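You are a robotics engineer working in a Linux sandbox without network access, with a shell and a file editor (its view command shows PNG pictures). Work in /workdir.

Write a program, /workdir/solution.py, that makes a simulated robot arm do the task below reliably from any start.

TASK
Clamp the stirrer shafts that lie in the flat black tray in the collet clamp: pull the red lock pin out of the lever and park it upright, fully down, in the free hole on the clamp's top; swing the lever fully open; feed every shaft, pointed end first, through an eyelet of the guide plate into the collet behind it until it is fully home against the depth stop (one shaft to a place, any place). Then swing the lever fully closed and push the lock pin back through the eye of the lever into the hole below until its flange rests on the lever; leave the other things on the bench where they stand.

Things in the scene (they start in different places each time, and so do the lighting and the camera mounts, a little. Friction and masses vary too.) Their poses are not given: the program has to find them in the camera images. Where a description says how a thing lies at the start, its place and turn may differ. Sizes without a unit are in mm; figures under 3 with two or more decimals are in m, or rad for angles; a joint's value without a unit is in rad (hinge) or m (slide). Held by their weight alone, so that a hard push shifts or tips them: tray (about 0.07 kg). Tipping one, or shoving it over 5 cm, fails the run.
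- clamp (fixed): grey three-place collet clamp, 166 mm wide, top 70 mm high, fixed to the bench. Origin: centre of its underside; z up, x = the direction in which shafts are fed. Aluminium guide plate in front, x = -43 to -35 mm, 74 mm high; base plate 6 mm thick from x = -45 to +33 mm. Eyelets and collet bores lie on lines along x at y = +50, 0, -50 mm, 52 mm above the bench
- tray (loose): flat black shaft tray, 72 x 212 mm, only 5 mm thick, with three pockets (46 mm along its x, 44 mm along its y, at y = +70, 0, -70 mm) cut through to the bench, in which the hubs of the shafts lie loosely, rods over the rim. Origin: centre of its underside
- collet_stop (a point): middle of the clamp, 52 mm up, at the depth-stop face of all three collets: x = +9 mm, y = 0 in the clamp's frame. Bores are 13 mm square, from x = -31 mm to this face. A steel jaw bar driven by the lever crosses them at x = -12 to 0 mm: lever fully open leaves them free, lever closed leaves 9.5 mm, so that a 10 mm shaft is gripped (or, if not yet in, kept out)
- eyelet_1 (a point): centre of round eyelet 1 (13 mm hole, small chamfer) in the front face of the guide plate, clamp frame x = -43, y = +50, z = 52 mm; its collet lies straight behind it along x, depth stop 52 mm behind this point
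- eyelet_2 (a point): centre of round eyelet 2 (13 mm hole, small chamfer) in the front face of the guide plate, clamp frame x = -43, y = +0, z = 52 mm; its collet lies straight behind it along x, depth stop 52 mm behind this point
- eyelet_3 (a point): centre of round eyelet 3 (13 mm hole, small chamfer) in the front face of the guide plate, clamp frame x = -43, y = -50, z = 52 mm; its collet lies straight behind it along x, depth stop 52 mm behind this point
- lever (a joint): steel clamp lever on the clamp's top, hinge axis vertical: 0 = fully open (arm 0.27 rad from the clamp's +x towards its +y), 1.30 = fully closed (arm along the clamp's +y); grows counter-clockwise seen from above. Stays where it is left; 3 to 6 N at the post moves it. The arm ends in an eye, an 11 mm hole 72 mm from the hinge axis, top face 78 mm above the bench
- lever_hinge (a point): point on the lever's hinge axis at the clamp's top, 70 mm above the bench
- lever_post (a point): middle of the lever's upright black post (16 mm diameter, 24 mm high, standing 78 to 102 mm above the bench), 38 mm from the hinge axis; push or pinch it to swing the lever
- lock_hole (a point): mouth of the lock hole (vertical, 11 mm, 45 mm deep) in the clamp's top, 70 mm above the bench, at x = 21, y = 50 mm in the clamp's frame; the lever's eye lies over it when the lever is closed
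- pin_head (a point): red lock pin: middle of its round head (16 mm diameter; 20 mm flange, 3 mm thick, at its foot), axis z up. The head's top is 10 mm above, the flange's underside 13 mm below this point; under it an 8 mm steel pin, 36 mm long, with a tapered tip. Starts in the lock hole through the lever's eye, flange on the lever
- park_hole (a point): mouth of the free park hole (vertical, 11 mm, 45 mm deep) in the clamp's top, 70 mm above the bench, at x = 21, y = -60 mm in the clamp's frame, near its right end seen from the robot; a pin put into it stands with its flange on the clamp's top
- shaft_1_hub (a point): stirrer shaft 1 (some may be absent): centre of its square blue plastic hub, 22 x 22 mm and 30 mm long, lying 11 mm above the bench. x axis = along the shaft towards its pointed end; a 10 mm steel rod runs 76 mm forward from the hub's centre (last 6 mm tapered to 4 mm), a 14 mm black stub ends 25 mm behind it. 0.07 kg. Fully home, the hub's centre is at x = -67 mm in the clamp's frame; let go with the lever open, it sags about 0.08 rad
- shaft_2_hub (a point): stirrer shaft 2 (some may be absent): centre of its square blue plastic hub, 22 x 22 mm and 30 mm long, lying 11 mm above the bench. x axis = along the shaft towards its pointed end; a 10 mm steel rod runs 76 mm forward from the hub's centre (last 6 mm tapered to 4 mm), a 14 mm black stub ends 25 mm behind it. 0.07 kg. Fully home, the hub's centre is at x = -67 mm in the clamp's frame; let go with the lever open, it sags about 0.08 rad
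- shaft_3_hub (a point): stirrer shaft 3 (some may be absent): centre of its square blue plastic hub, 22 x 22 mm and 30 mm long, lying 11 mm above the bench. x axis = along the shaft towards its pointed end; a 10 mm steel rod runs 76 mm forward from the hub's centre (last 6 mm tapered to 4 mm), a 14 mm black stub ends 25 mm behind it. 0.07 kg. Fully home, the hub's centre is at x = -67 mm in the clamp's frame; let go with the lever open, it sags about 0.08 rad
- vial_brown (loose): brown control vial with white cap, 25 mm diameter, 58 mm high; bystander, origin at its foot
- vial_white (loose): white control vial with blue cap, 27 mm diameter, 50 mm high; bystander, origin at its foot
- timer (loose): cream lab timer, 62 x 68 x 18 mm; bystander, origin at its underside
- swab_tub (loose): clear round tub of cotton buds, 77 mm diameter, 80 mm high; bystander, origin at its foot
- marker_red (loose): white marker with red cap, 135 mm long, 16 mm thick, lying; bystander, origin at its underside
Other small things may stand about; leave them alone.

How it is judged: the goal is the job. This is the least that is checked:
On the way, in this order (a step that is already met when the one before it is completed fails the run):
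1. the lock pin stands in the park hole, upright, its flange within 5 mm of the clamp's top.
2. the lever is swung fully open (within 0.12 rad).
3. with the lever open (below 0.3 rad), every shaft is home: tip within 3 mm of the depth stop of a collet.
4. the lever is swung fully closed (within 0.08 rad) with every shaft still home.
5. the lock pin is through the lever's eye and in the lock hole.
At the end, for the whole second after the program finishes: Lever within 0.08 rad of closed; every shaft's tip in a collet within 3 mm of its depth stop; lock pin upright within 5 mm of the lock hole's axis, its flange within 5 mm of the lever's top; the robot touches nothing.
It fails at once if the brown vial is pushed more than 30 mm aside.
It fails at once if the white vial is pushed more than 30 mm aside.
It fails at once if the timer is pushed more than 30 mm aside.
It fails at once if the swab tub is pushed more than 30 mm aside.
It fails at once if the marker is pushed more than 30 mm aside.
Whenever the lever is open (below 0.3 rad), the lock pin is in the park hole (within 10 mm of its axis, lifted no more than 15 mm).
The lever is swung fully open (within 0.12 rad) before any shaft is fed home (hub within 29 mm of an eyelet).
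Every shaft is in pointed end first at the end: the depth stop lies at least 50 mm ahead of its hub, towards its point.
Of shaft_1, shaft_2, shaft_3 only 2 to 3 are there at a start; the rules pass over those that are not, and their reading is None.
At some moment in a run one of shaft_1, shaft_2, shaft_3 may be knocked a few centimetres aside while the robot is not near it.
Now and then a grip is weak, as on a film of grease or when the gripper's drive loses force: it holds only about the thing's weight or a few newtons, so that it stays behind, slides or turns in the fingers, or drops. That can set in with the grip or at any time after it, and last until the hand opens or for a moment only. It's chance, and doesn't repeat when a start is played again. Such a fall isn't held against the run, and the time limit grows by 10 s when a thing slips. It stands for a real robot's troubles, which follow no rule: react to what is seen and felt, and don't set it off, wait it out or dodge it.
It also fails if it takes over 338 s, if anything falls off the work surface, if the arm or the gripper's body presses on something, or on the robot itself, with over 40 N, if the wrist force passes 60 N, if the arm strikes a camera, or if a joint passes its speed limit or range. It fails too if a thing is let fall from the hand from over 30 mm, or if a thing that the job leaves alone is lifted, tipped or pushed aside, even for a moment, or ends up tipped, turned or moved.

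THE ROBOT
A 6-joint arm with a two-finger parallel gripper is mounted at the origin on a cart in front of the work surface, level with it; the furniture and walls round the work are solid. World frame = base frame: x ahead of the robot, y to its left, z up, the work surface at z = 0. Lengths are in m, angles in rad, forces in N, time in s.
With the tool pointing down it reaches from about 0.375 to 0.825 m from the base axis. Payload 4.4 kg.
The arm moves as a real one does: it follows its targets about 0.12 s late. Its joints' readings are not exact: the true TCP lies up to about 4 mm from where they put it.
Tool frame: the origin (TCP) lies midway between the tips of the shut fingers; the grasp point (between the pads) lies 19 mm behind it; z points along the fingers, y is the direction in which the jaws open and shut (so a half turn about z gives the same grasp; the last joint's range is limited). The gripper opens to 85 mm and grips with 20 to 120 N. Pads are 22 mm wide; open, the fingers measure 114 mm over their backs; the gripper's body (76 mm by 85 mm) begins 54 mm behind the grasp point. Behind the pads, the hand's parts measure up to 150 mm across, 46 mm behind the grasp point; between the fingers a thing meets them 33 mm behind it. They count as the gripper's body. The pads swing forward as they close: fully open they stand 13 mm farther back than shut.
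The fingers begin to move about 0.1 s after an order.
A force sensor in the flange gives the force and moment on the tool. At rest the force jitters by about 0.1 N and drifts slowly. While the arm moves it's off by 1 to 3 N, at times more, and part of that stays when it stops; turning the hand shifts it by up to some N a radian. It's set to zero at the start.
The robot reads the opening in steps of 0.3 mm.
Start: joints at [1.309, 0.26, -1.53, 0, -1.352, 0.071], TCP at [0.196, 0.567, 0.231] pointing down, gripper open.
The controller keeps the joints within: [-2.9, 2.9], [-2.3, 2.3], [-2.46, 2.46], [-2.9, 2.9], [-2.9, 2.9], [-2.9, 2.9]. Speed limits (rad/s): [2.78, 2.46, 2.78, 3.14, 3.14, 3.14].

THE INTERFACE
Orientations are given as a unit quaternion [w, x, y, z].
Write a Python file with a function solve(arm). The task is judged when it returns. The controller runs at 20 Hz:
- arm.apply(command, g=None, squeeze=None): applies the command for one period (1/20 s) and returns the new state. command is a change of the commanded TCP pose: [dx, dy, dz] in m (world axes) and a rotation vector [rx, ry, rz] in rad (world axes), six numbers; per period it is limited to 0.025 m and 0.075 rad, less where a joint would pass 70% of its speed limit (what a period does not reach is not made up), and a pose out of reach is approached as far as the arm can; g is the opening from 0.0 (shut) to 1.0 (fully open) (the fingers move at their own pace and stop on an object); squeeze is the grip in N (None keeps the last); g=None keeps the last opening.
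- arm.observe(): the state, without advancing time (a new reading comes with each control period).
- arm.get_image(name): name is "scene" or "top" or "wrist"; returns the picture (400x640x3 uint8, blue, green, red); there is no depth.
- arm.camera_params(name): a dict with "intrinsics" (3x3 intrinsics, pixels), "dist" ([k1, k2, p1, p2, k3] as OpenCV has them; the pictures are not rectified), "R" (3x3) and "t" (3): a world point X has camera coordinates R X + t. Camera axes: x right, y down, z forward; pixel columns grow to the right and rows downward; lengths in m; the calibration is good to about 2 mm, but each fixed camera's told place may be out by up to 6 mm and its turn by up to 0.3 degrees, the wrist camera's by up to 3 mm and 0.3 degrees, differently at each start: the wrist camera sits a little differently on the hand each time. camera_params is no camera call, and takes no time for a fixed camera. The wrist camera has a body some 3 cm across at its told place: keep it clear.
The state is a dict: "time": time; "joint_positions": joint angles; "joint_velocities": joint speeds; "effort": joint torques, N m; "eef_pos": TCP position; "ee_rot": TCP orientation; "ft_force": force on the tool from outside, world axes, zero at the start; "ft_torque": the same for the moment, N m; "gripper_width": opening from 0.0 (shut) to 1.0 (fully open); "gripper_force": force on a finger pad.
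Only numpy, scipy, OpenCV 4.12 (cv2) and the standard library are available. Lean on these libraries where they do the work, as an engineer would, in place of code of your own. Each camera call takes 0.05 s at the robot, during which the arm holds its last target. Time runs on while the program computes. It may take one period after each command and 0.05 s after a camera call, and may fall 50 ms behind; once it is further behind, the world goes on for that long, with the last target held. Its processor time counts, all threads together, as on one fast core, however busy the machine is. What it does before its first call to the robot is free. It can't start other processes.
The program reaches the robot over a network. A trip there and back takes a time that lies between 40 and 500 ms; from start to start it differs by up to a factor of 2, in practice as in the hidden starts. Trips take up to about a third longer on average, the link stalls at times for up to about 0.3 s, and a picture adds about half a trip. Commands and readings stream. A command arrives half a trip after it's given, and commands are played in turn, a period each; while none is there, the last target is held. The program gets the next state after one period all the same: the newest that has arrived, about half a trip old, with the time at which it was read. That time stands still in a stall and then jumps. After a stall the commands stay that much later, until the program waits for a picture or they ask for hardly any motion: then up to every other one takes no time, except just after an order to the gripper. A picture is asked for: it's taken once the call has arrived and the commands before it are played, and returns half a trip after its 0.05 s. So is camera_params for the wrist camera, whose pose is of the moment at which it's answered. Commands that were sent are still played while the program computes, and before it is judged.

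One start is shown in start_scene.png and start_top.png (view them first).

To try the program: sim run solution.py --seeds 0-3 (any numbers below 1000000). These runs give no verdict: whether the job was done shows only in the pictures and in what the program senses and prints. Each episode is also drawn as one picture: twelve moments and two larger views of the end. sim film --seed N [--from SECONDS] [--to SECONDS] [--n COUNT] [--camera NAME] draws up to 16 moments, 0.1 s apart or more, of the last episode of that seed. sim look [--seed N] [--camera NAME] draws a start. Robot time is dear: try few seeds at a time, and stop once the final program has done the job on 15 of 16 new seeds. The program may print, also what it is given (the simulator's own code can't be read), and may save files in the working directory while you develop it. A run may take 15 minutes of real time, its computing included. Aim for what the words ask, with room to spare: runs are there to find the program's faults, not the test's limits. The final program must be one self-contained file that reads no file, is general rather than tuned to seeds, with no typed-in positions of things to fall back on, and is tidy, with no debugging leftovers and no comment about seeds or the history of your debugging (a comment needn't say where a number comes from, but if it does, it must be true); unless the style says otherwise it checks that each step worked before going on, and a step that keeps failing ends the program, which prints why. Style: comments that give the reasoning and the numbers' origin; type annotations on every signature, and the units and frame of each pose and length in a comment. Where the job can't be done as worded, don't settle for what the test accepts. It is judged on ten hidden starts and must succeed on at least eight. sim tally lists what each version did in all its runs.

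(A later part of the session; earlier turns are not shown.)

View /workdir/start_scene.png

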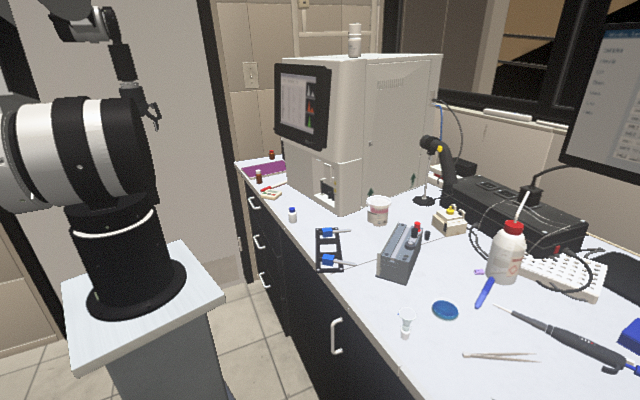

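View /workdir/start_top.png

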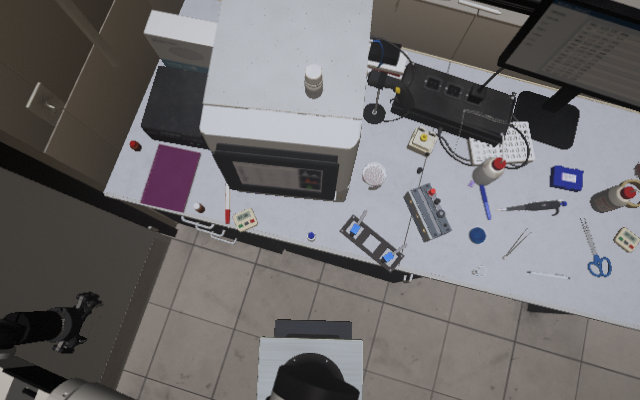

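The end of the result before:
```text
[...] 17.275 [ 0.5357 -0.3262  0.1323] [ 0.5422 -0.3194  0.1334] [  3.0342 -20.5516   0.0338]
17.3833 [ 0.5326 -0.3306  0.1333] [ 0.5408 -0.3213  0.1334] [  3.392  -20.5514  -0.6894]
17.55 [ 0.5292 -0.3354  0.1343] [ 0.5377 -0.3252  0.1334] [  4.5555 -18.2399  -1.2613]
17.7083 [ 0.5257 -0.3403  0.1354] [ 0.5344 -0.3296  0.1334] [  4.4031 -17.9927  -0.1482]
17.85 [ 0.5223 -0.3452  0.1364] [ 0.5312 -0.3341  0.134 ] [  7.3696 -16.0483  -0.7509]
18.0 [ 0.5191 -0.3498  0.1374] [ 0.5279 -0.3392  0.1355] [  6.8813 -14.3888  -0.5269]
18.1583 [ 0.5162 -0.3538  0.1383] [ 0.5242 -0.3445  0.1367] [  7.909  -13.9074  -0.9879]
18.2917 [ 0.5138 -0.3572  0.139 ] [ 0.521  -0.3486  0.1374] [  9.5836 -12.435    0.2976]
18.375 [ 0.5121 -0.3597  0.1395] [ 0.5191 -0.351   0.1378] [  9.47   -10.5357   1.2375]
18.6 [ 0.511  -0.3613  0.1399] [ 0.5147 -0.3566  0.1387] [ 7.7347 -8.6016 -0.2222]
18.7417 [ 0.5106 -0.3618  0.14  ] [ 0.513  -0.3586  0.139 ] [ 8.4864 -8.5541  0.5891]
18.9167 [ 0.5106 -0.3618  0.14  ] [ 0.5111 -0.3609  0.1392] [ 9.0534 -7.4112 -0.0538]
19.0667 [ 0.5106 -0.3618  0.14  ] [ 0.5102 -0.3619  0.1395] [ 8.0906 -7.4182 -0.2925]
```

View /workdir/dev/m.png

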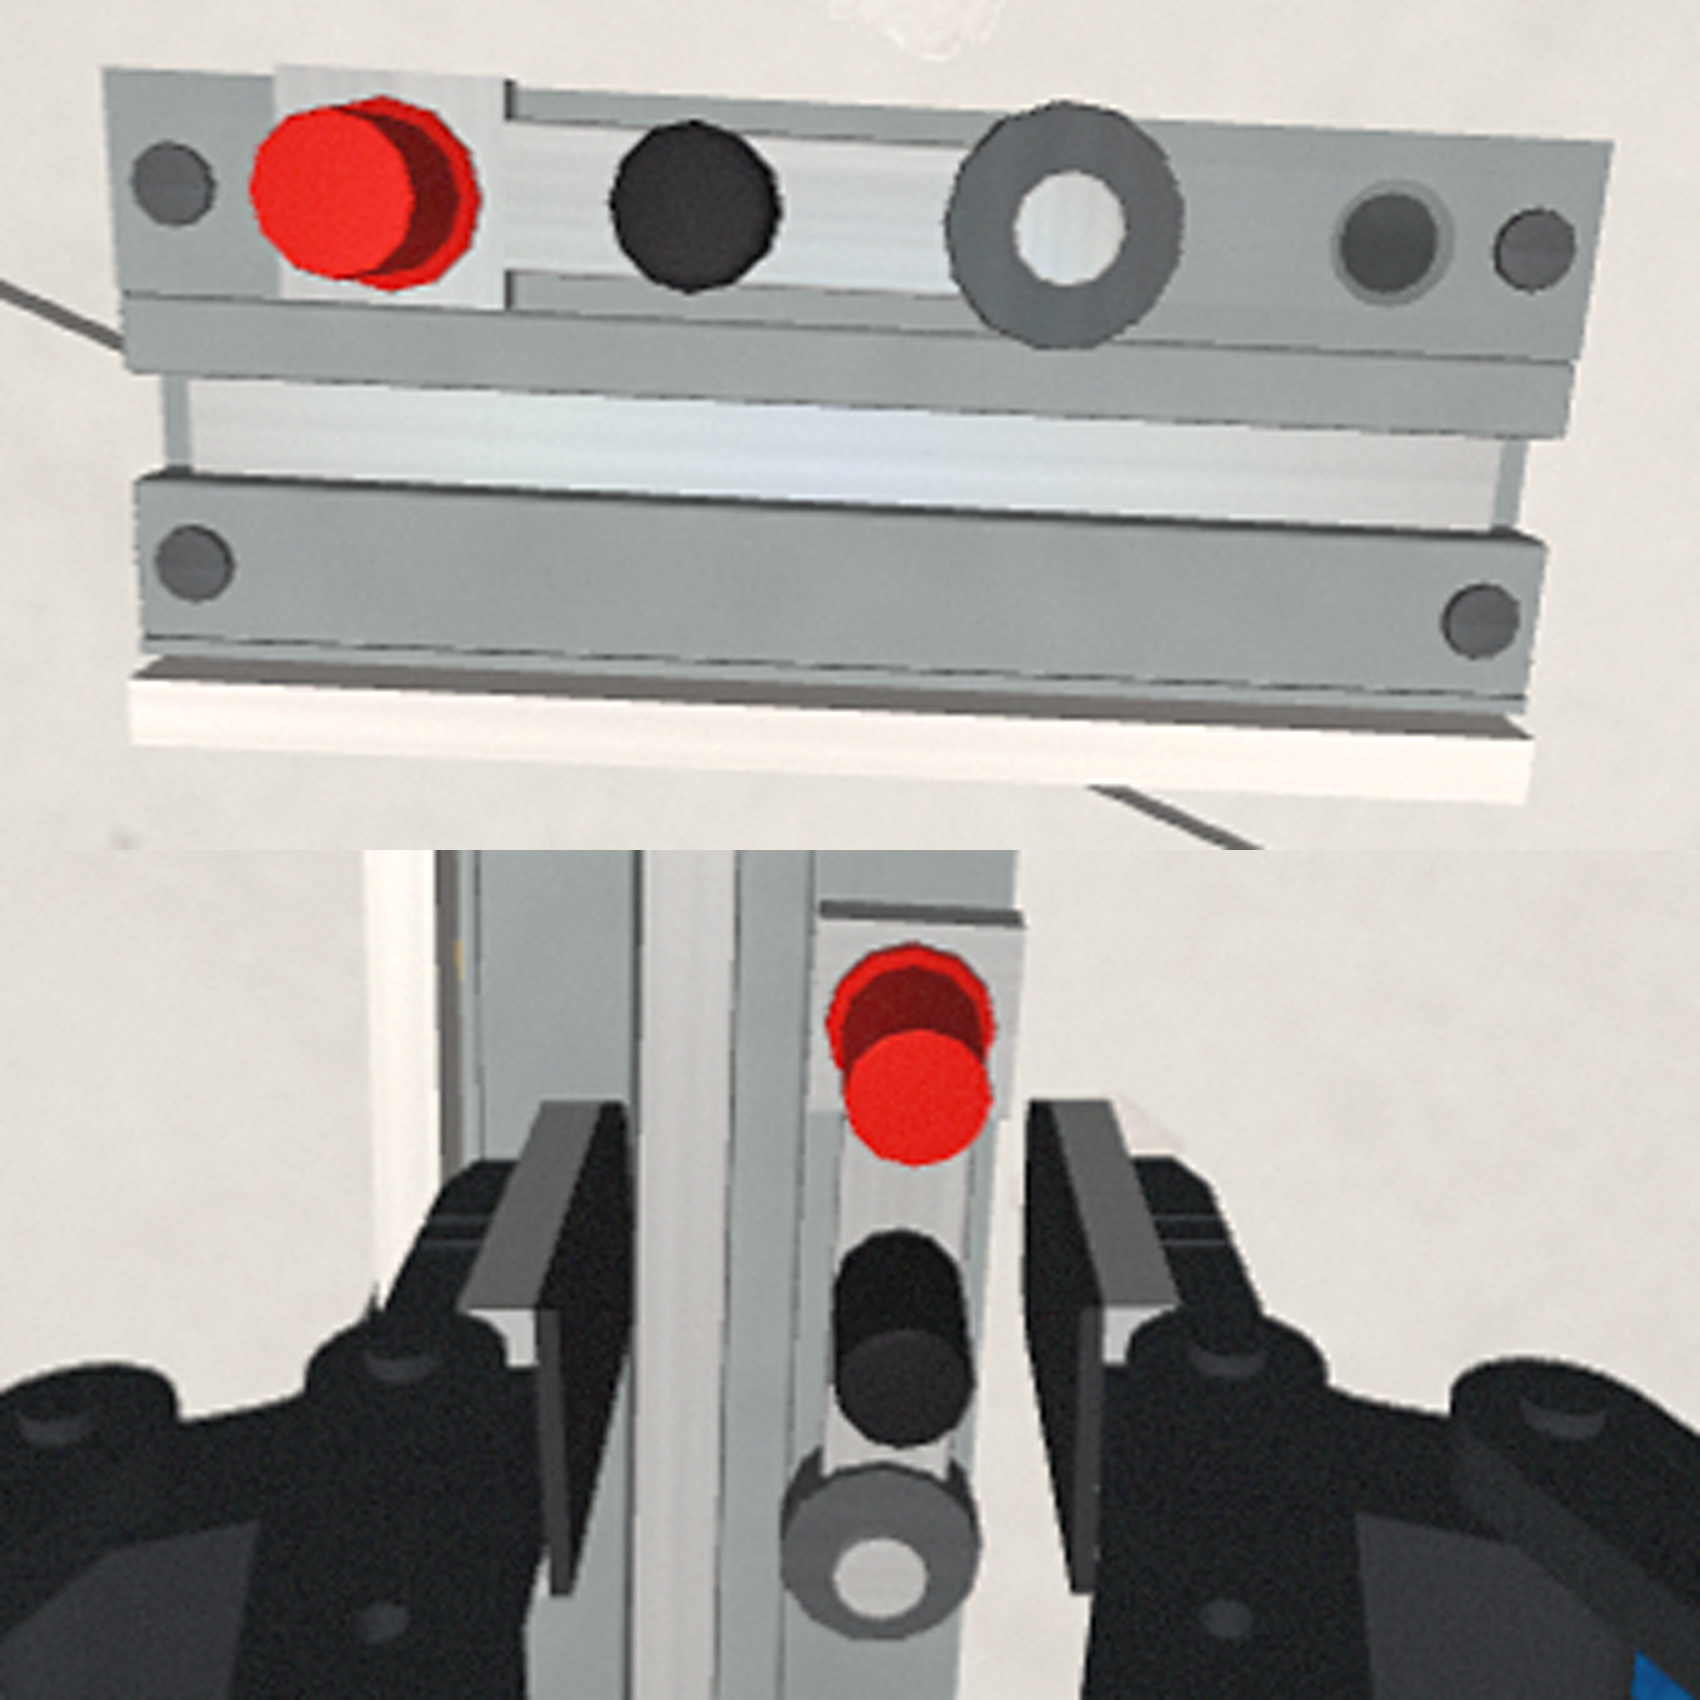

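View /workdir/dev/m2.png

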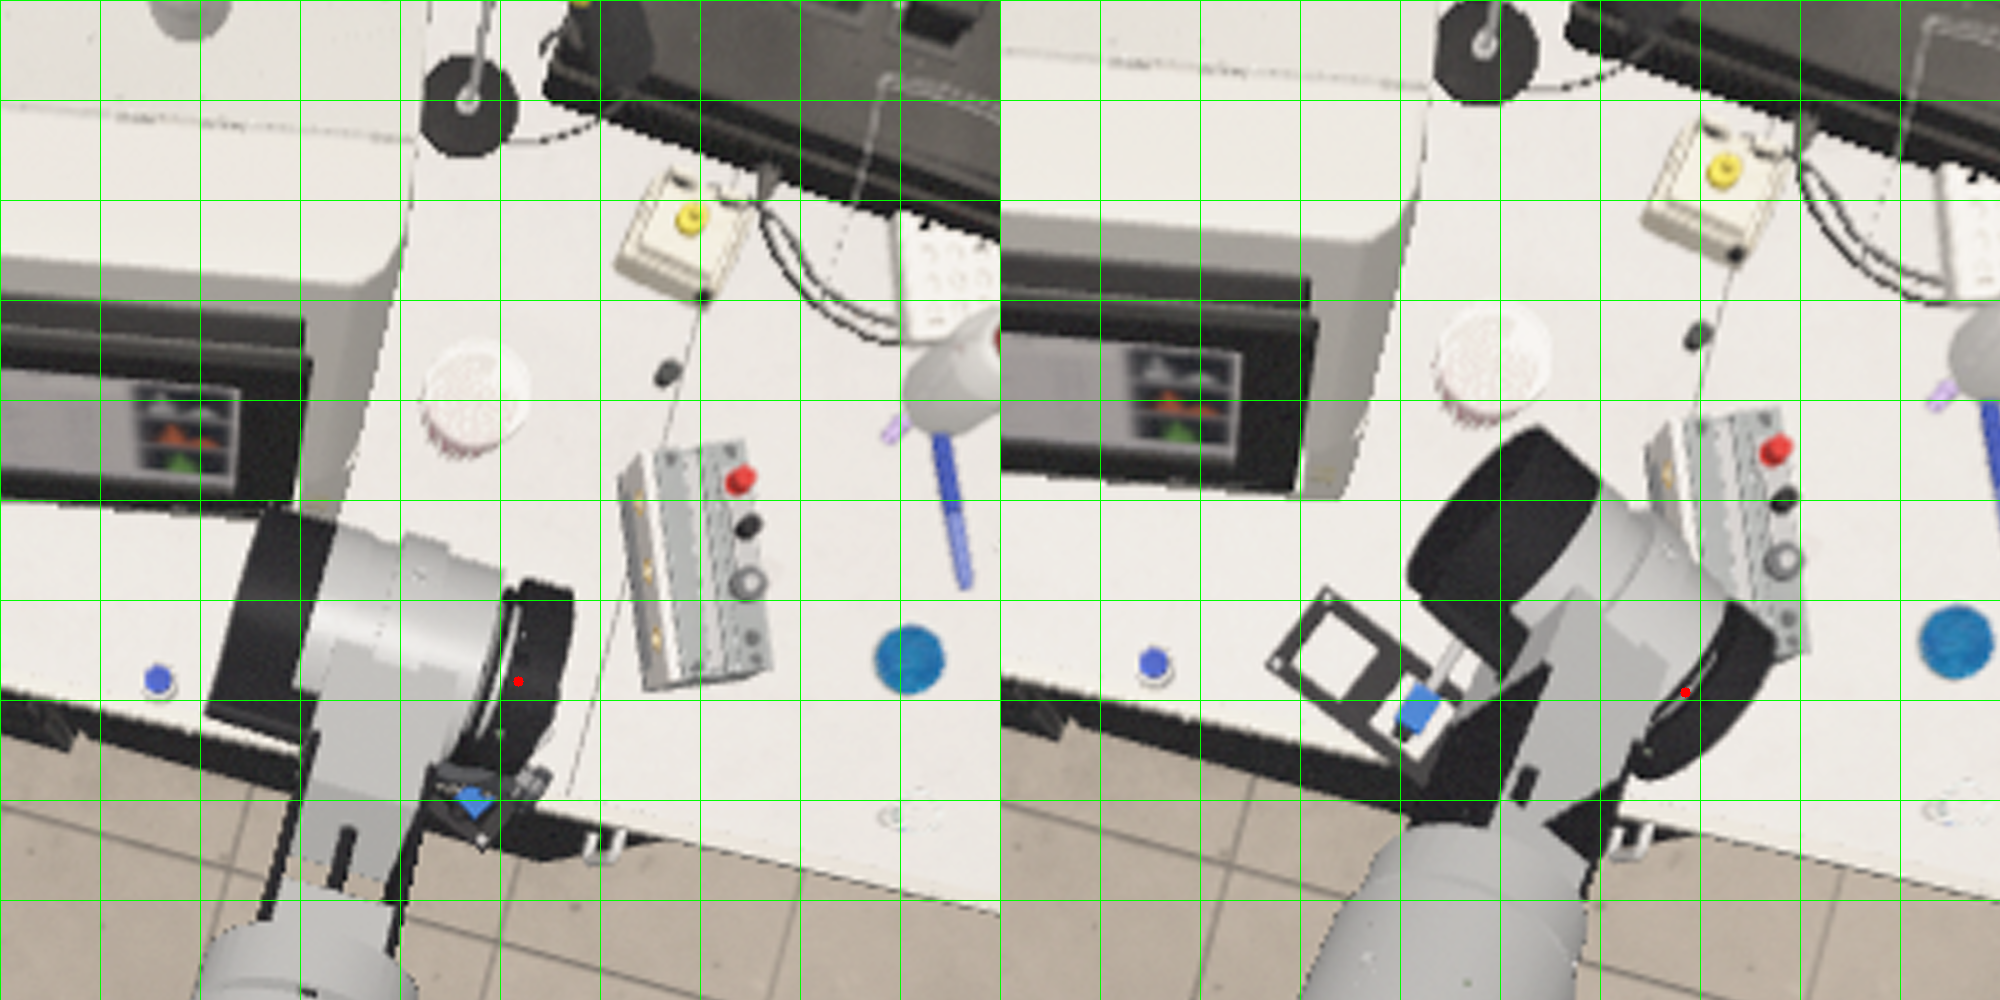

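```bash
cd /workdir; cat > dev/ba.py <<'E'
import pickle,cv2,numpy as np
from scipy.spatial.transform import Rotation as Ro
from scipy.optimize import least_squares
from scipy.ndimage import map_coordinates as mc
np.set_printoptions(precision=2,suppress=True,linewidth=200)
S,L=pickle.load(open('dev/p1.pkl','rb'))
K,dist=S[0][1]['intrinsics'],S[0][1]['dist']
def T(R,p): M=np.eye(4);M[:3,:3]=R;M[:3,3]=p;return M
def tw(x): return T(Ro.from_rotvec(x[3:]*1e-3).as_matrix(),x[:3]*1e-3)
tool=[T(Ro.from_quat(s[2]['ee_rot'],scalar_first=True).as_matrix(),s[2]['eef_pos']) for s in S]
M0=np.linalg.inv(tool[0])@np.linalg.inv(T(S[0][1]['R'],S[0][1]['t']))
# landmarks: 0 back+y,1 back-y,2 front+y,3 front-y,4 park,5 hinge
O={3:{2:(120,83),3:(404,97)},4:{0:(184,96),1:(457,110),2:(188,172),3:(446,184),4:(427,108),5:(363,105)},5:{0:(375,19),1:(355,271),2:(297,15),3:(290,269),4:(356,247),5:(363,198)},6:{0:(334,189),2:(260,186),5:(325,345)},7:{3:(257,251),4:(328,227),5:(333,169)},8:{0:(308,144),2:(262,195),5:(426,256)}}
obs=[]
for k,d in O.items():
    g=S[k][0].astype('f4').mean(2)
    for j,c in d.items():
        c=np.array(c,float);a=np.linspace(0,6.283,48,endpoint=False);u=np.c_[np.cos(a),np.sin(a)];r=np.arange(4,13,.1)
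        for _ in range(3):
            f=lambda r:mc(g,(c+u[:,None]*r[:,None]).transpose(2,0,1)[::-1],order=3)
            e=r[((f(r+.6)-f(r-.6))*(-1 if j==5 else 1)).argmax(1)];el=cv2.fitEllipse((c+u*e[:,None]).astype('f4'));c=np.array(el[0])
        obs.append((k,j,c,max(el[1])/2))
def pr(C,P):
    X=(np.linalg.inv(C)@[*P,1])[:3];return cv2.projectPoints(X[None],np.zeros(3),np.zeros(3),K,dist)[0].ravel(),X[2]
C0=T(Ro.from_euler('z',-1.44).as_matrix(),[.55,-.355,0])
def lm(x): return np.array([[x[12],x[14],x[15]],[x[12],-x[14],x[15]],[x[13],x[17],x[15]],[x[13],-x[17],x[15]],[21,-60,x[18]],[21,-22,x[16]]])*1e-3
def res(x,v=0):
    C=C0@tw(x[:6]);M=tw(x[6:12])@M0;P=lm(x)@C[:3,:3].T+C[:3,3]
    if v: print([(j,round(float(r*pr(tool[k]@M,P[j])[1]/K[0,0]*1e3),2)) for k,j,c,r in obs])
    return np.concatenate([pr(tool[k]@M,P[j])[0]-c for k,j,c,r in obs]+[x[2:12]*.05,[(x[15]-71)*.2]])
r=least_squares(res,np.r_[np.zeros(12),21,-21,75,71,85,76,69]);print(r.x,r.fun);res(r.x,1)
M=tw(r.x[6:12])@M0;print(M[:3,3]*1e3,M0[:3,3]*1e3,C0@tw(r.x[:6])*1e3)
def rect(k,A,us,vs,f):
    U,V=np.meshgrid(us,vs);P=np.stack(f(U,V),-1).reshape(-1,3)*1e-3;P=P@A[:3,:3].T+A[:3,3]
    uv=cv2.projectPoints(P,np.zeros(3),np.zeros(3),K,dist)[0].reshape(*U.shape,2).astype('f4')
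    o=cv2.remap((255*(S[k][0]/255)**.6).astype('u1'),uv[...,0],uv[...,1],cv2.INTER_CUBIC)
    o[::100,::3]=(0,255,0);o[::3,::100]=(0,255,0);return o
ys=np.arange(-90,90,.1);Mi=np.linalg.inv(M);C=C0@tw(r.x[:6])
cv2.imwrite('dev/m.png',np.vstack([rect(k,Mi,ys,np.arange(10,-60,-.1)[a:b],lambda U,V:(11+0*U,U,V)) for k,a,b in ((2,100,700),(7,0,500))]+[rect(2,Mi@np.linalg.inv(tool[2])@C,-ys,np.arange(80,40,-.1),lambda U,V:(-43+0*U,U,V))]))
E
python3 dev/ba.py
```

View /workdir/dev/m.png

```text
[  8.27  -1.    -0.27   2.67   0.58   9.57   2.02  -0.77   0.82  -0.19   1.22 -15.53  20.75 -21.64  75.49  70.98  81.    75.65  66.04] [ 0.78 -0.93  0.37 -1.11 -0.35  0.51  0.1   0.2   0.17  0.45 -0.21  0.28 -0.26 -0.2  -0.21 -0.07  0.39  0.05 -0.15 -0.55  0.25 -0.08 -0.12 -0.2   0.54 -0.16  0.36 -0.05  1.34 -0.42 -0.24 -0.81  1.48
  0.17 -0.74  0.22 -0.84  0.31 -1.3   1.1  -0.23  1.01 -0.42  0.65 -0.73 -0.31 -0.01  0.13  0.03  0.48  0.1  -0.04  0.04 -0.01  0.06 -0.78 -0.  ]
[(2, 5.35), (3, 5.74), (0, 4.85), (1, 5.49), (2, 5.27), (3, 5.81), (4, 5.8), (5, 5.95), (0, 5.02), (1, 5.94), (2, 5.0), (3, 5.8), (4, 5.45), (5, 5.81), (0, 4.41), (2, 4.51), (5, 5.66), (3, 5.49), (4, 5.65), (5, 5.8), (0, 4.55), (2, 4.58), (5, 5.96)]
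[  71.86    2.04 -141.7 ] [  69.96    3.93 -142.43] [[ 139.91  990.16   -2.56  550.09]
 [-990.16  139.91   -0.93 -363.33]
 [  -0.57    2.67 1000.     -0.27]
 [   0.      0.      0.   1000.  ]]
```

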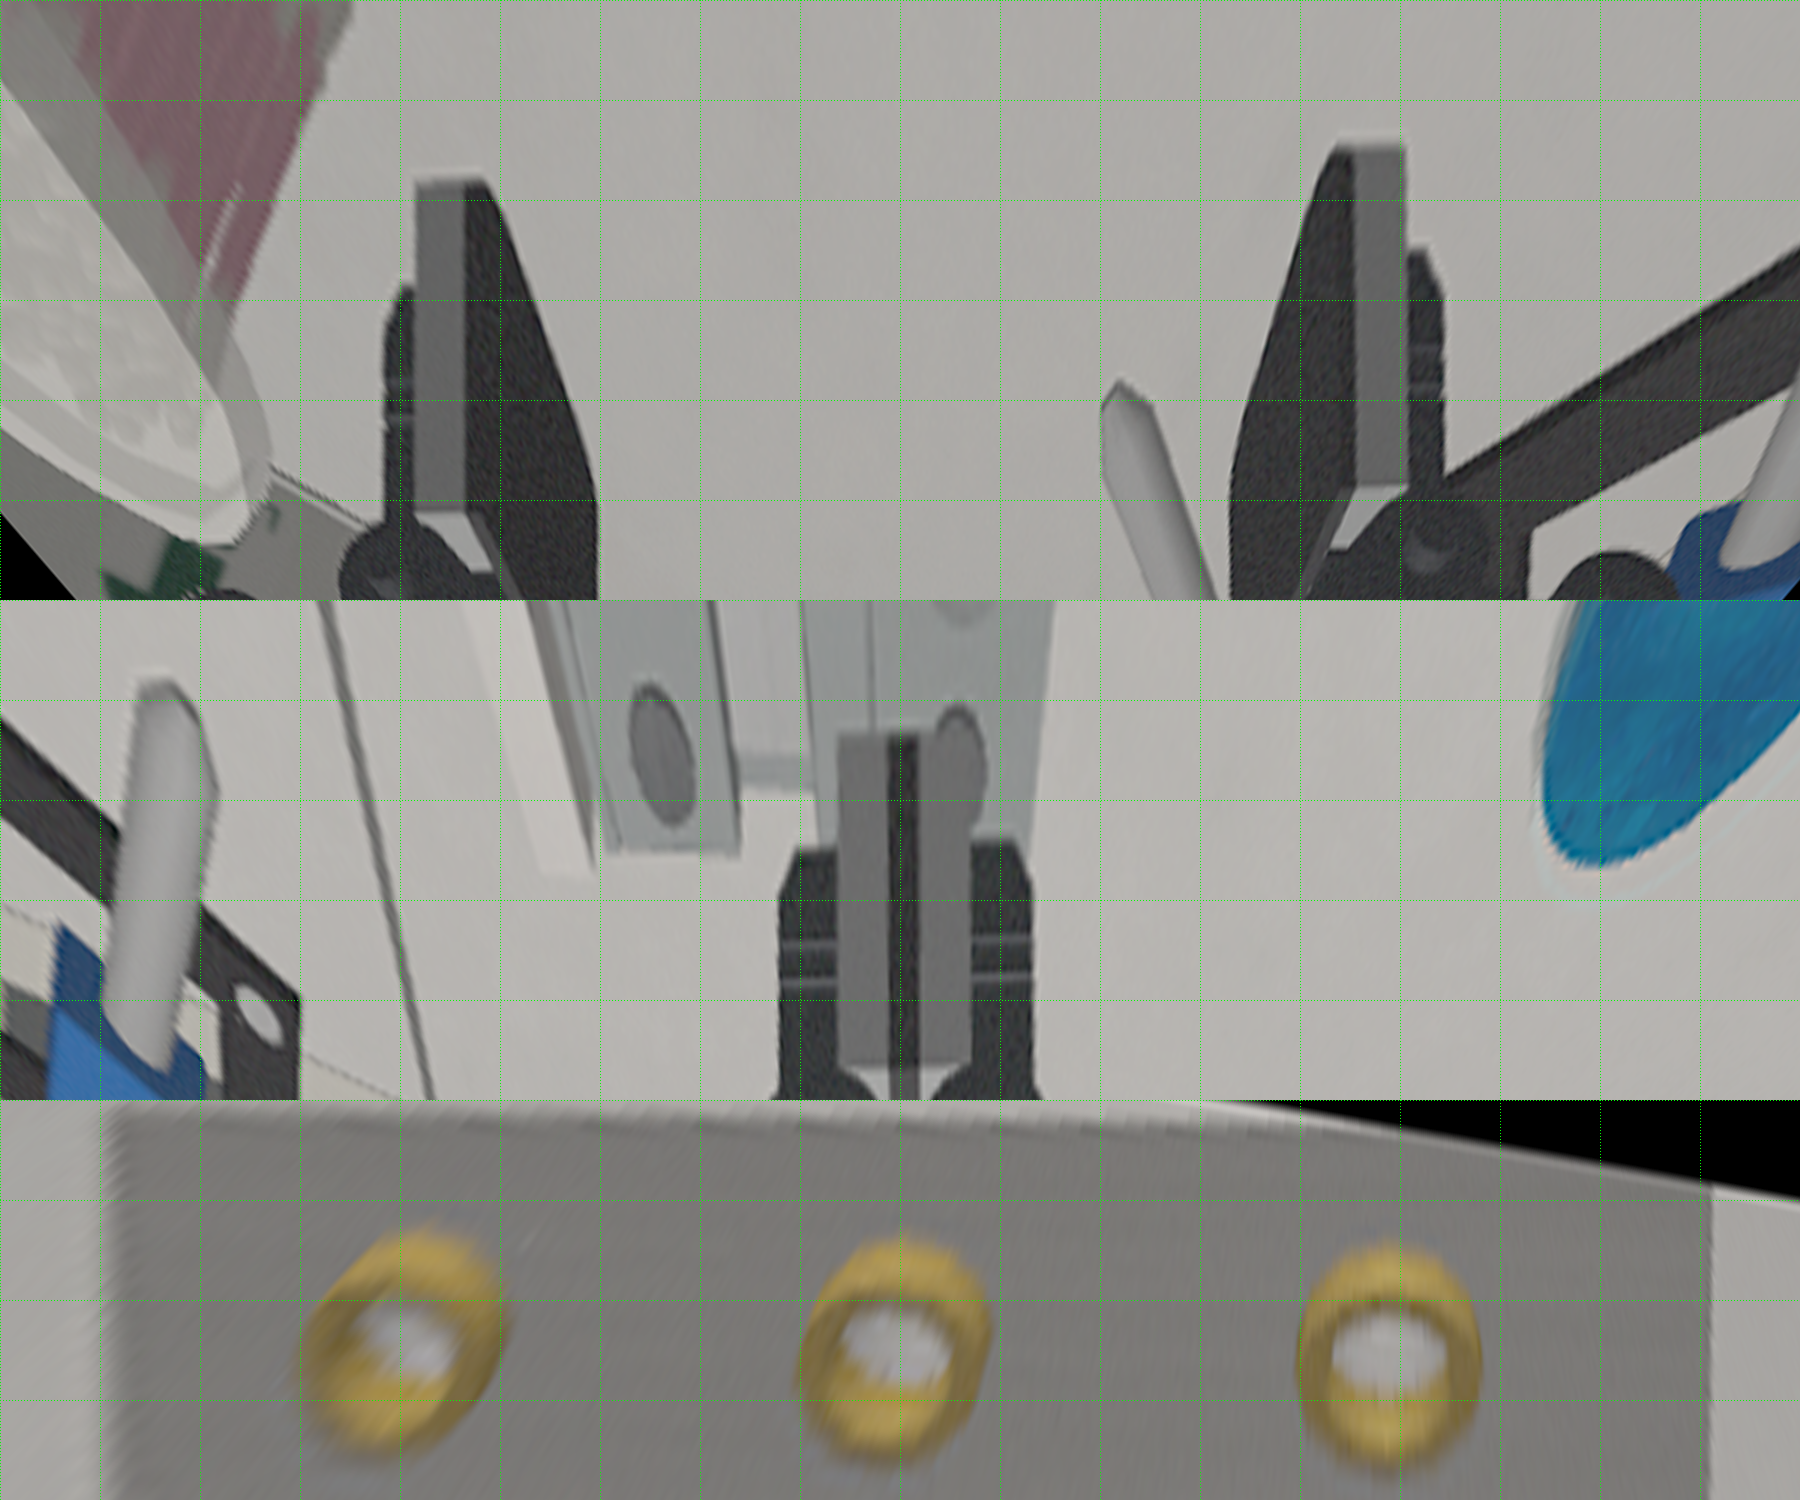

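```bash
cd /workdir; sed -i 's/r=np.arange(4,13,.1)/r=np.arange(5,{4:11,5:13}.get(j,9.8),.1)/' dev/ba.py; python3 dev/ba.py
```

View /workdir/dev/m.png

```text
[  8.48  -0.94  -0.66   2.12  -1.92   9.25   2.01  -0.88   0.95  -2.92   0.88 -15.68  20.7  -21.7   75.35  70.96  81.56  75.38  66.62] [ 0.61 -0.96  0.72 -0.86 -0.33  0.4   0.23  0.31 -0.19  0.47  0.11  0.38 -0.38 -0.3  -0.36 -0.13  0.21  0.21  0.08 -0.66  0.17  0.31  0.35 -0.53  0.5  -0.14  0.36 -0.13  1.28 -0.53 -0.21 -0.71  1.47
  0.33 -1.01 -0.12 -0.91  0.43 -1.27  0.99 -0.27  0.92 -0.25  0.63 -0.84 -0.34 -0.03  0.11 -0.1   0.46  0.1  -0.04  0.05 -0.15  0.04 -0.78 -0.01]
[(2, 5.1), (3, 4.8), (0, 4.85), (1, 4.85), (2, 4.69), (3, 4.75), (4, 5.79), (5, 5.94), (0, 5.03), (1, 5.46), (2, 5.01), (3, 5.22), (4, 5.44), (5, 5.8), (0, 4.41), (2, 4.52), (5, 5.65), (3, 5.23), (4, 5.57), (5, 5.79), (0, 4.55), (2, 4.58), (5, 5.96)]
[  71.89    1.53 -141.55] [  69.96    3.93 -142.43] [[ 139.59  990.21   -2.36  550.18]
 [-990.21  139.59    1.62 -363.53]
 [   1.93    2.11 1000.     -0.66]
 [   0.      0.      0.   1000.  ]]
```

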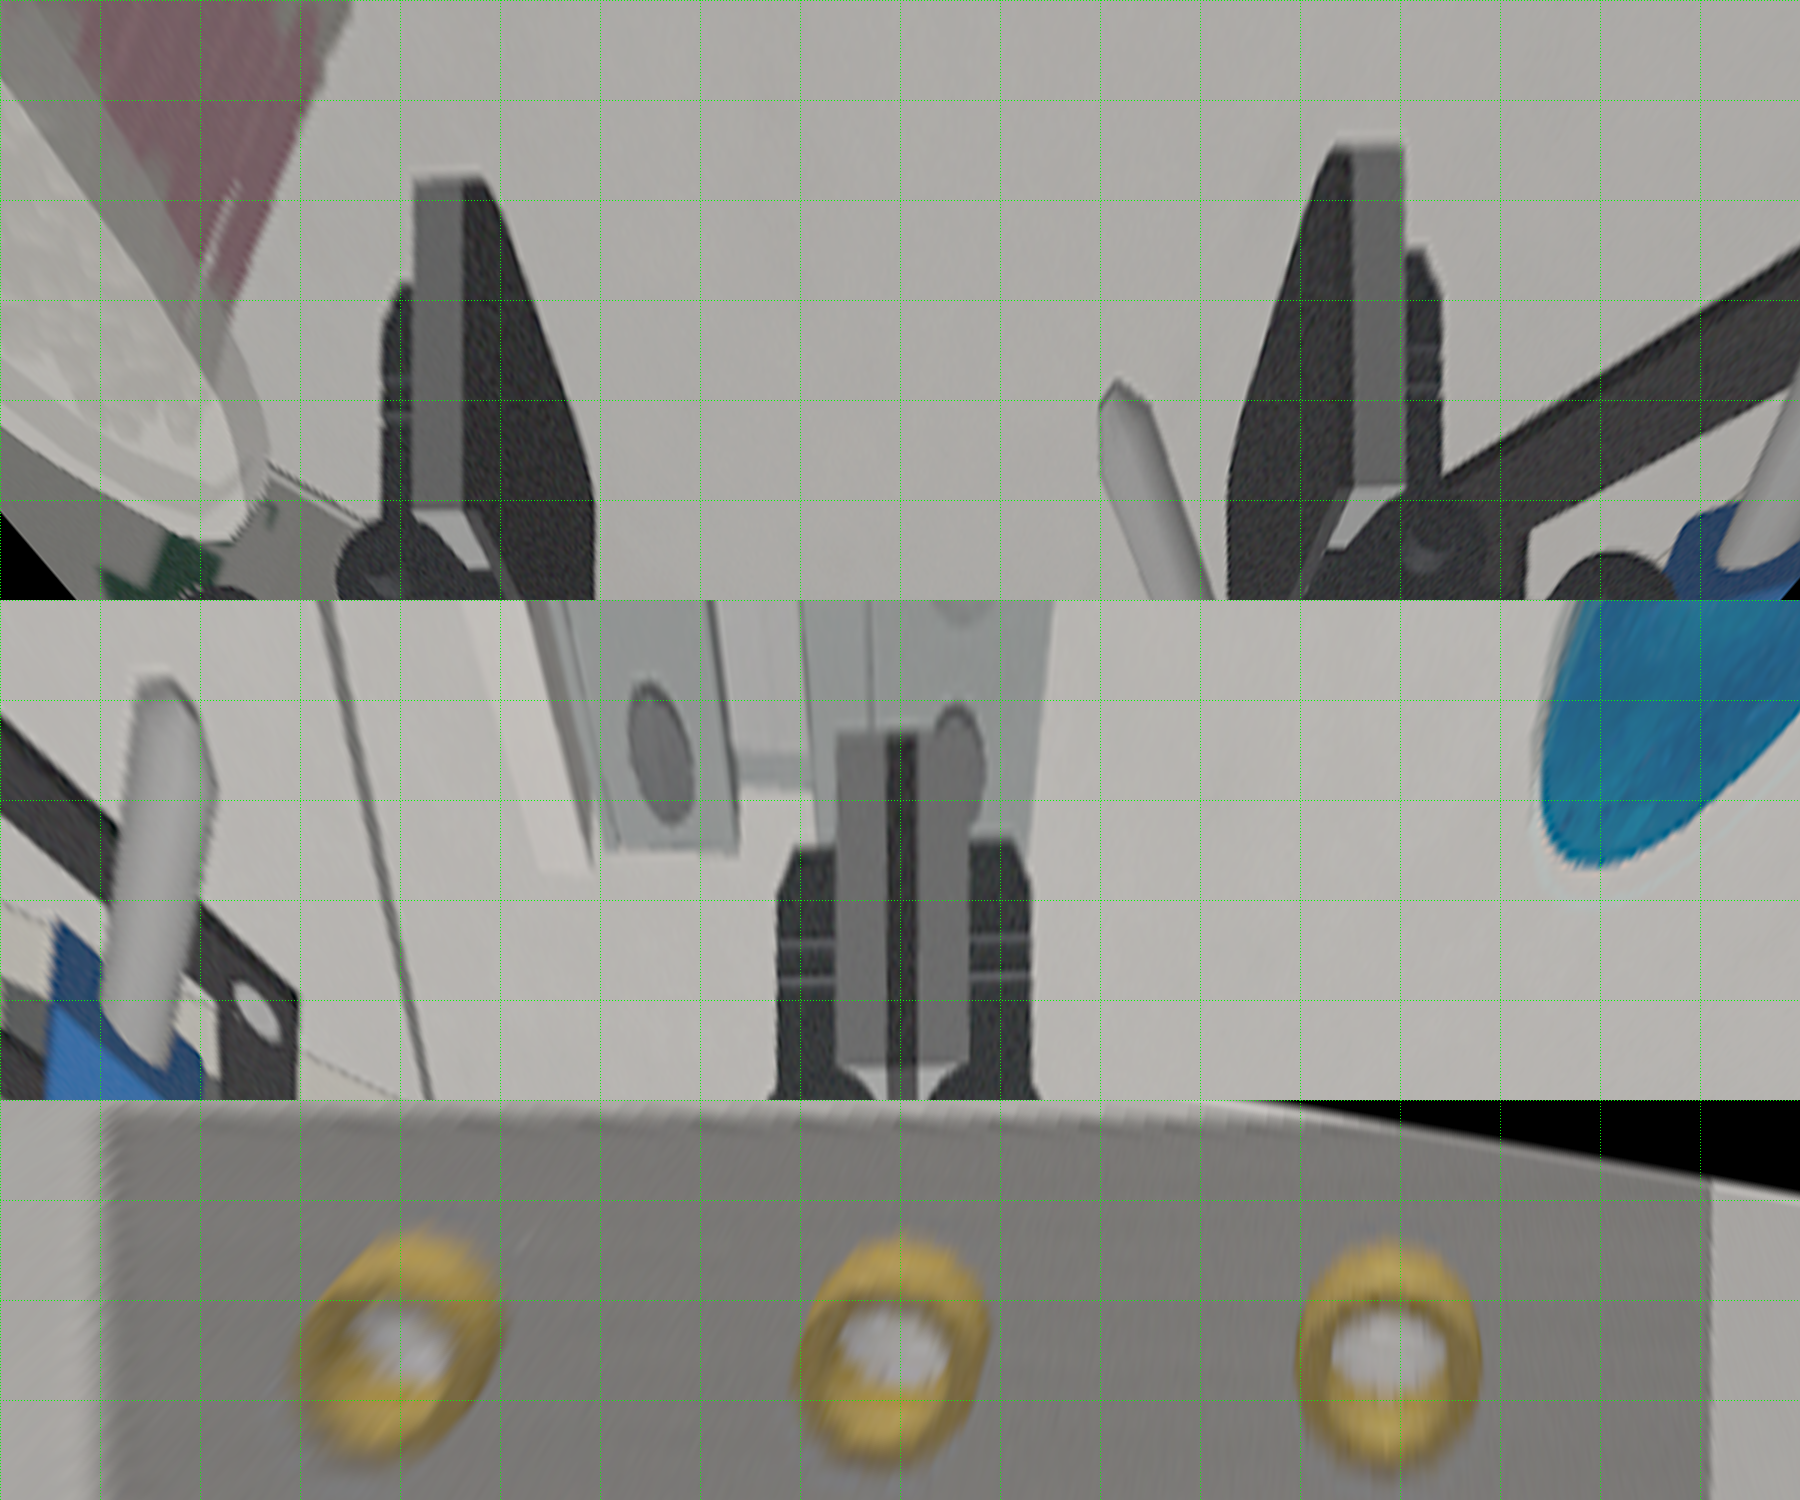

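```bash
cd /workdir; cat > dev/ba2.py <<'E'
exec(open('dev/ba.py').read().split("r=least_squares")[0])
ks=[4,5,6,7,8]
def res(x):
    out=[]
    for k,j,c,r in obs:
        if k in ks:
            i=19+6*ks.index(k);C=C0@tw(x[:6]+x[i:i+6]);P=lm(x)@C[:3,:3].T+C[:3,3];out.append((pr(tool[k]@tw(x[6:12])@M0,P[j])[0]-c)/.15)
    return np.concatenate(out+[x[2:6]*[.3,.3,.3,0],x[6:12]*.4,[(x[15]-71)*2],x[19:]*np.tile([1.2,1.2,1.2,.5,.5,.5],5)])
r=least_squares(res,np.r_[np.zeros(12),21,-21,75,71,85,76,69,np.zeros(30)]);print(r.x[:19],'\n',r.x[19:].reshape(-1,6),r.fun[:42]*.15)
import pickle
t=np.array([l[2]['time'] for l in L]);q=np.array([l[2]['joint_positions'] for l in L])
for k in ks:
    i=np.searchsorted(t,S[k][2]['time'])-1;print(k,(S[k][2]['joint_positions']-q[i-14])*1e3,S[k][2]['joint_velocities']*1e3)
E
python3 dev/ba2.py
```

```text
[  7.83  -1.29   1.32  -3.01   0.78  -4.74   1.33  -1.09   0.76  -3.49   2.65  -1.59  20.94 -21.02  74.69  71.03  81.69  74.68  65.44] 
 [[-0.17 -0.36 -0.23  2.08 -0.31 -0.49]
 [ 0.21 -0.28  0.58 -0.96  0.09 -0.11]
 [-1.27 -0.42 -2.2  -0.84 -0.79 -0.99]
 [ 1.39  0.47  1.03 -1.09  1.43  1.64]
 [-0.16  0.6   0.91 -0.28 -0.15 -0.05]] [ 0.01  0.06  0.17  0.07  0.03 -0.08  0.09  0.07 -0.21 -0.09 -0.08 -0.03 -0.05 -0.09  0.05 -0.18  0.07  0.02  0.13 -0.   -0.18  0.16 -0.03  0.09  0.17  0.06 -0.21 -0.05  0.08 -0.01 -0.01 -0.14  0.05
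  0.07 -0.05  0.07  0.03  0.07 -0.01 -0.04 -0.01 -0.04]
4 [-39.64 117.42 167.82  -0.01 -40.43 -37.95] [-0.17 -0.25 -0.1  -1.69  1.52  0.53]
5 [  -9.81   -3.29    0.      0.     -2.35 -187.63] [-0.98 -0.76  2.95 -0.81 -0.29  2.25]
6 [ 5.98  5.34 10.38 -0.01 -3.5   5.18] [ 1.97 -2.18 -9.92  1.26 -0.86 -0.35]
7 [-34.49 -56.59 -74.37  -0.01  17.13 -29.12] [ 1.37 -0.32  0.27 -0.44  1.24 -1.87]
8 [ 63.87  74.65 116.75  -1.3  -48.8  506.54] [ -0.67 -12.87   0.47   2.63   0.33   1.24]
```

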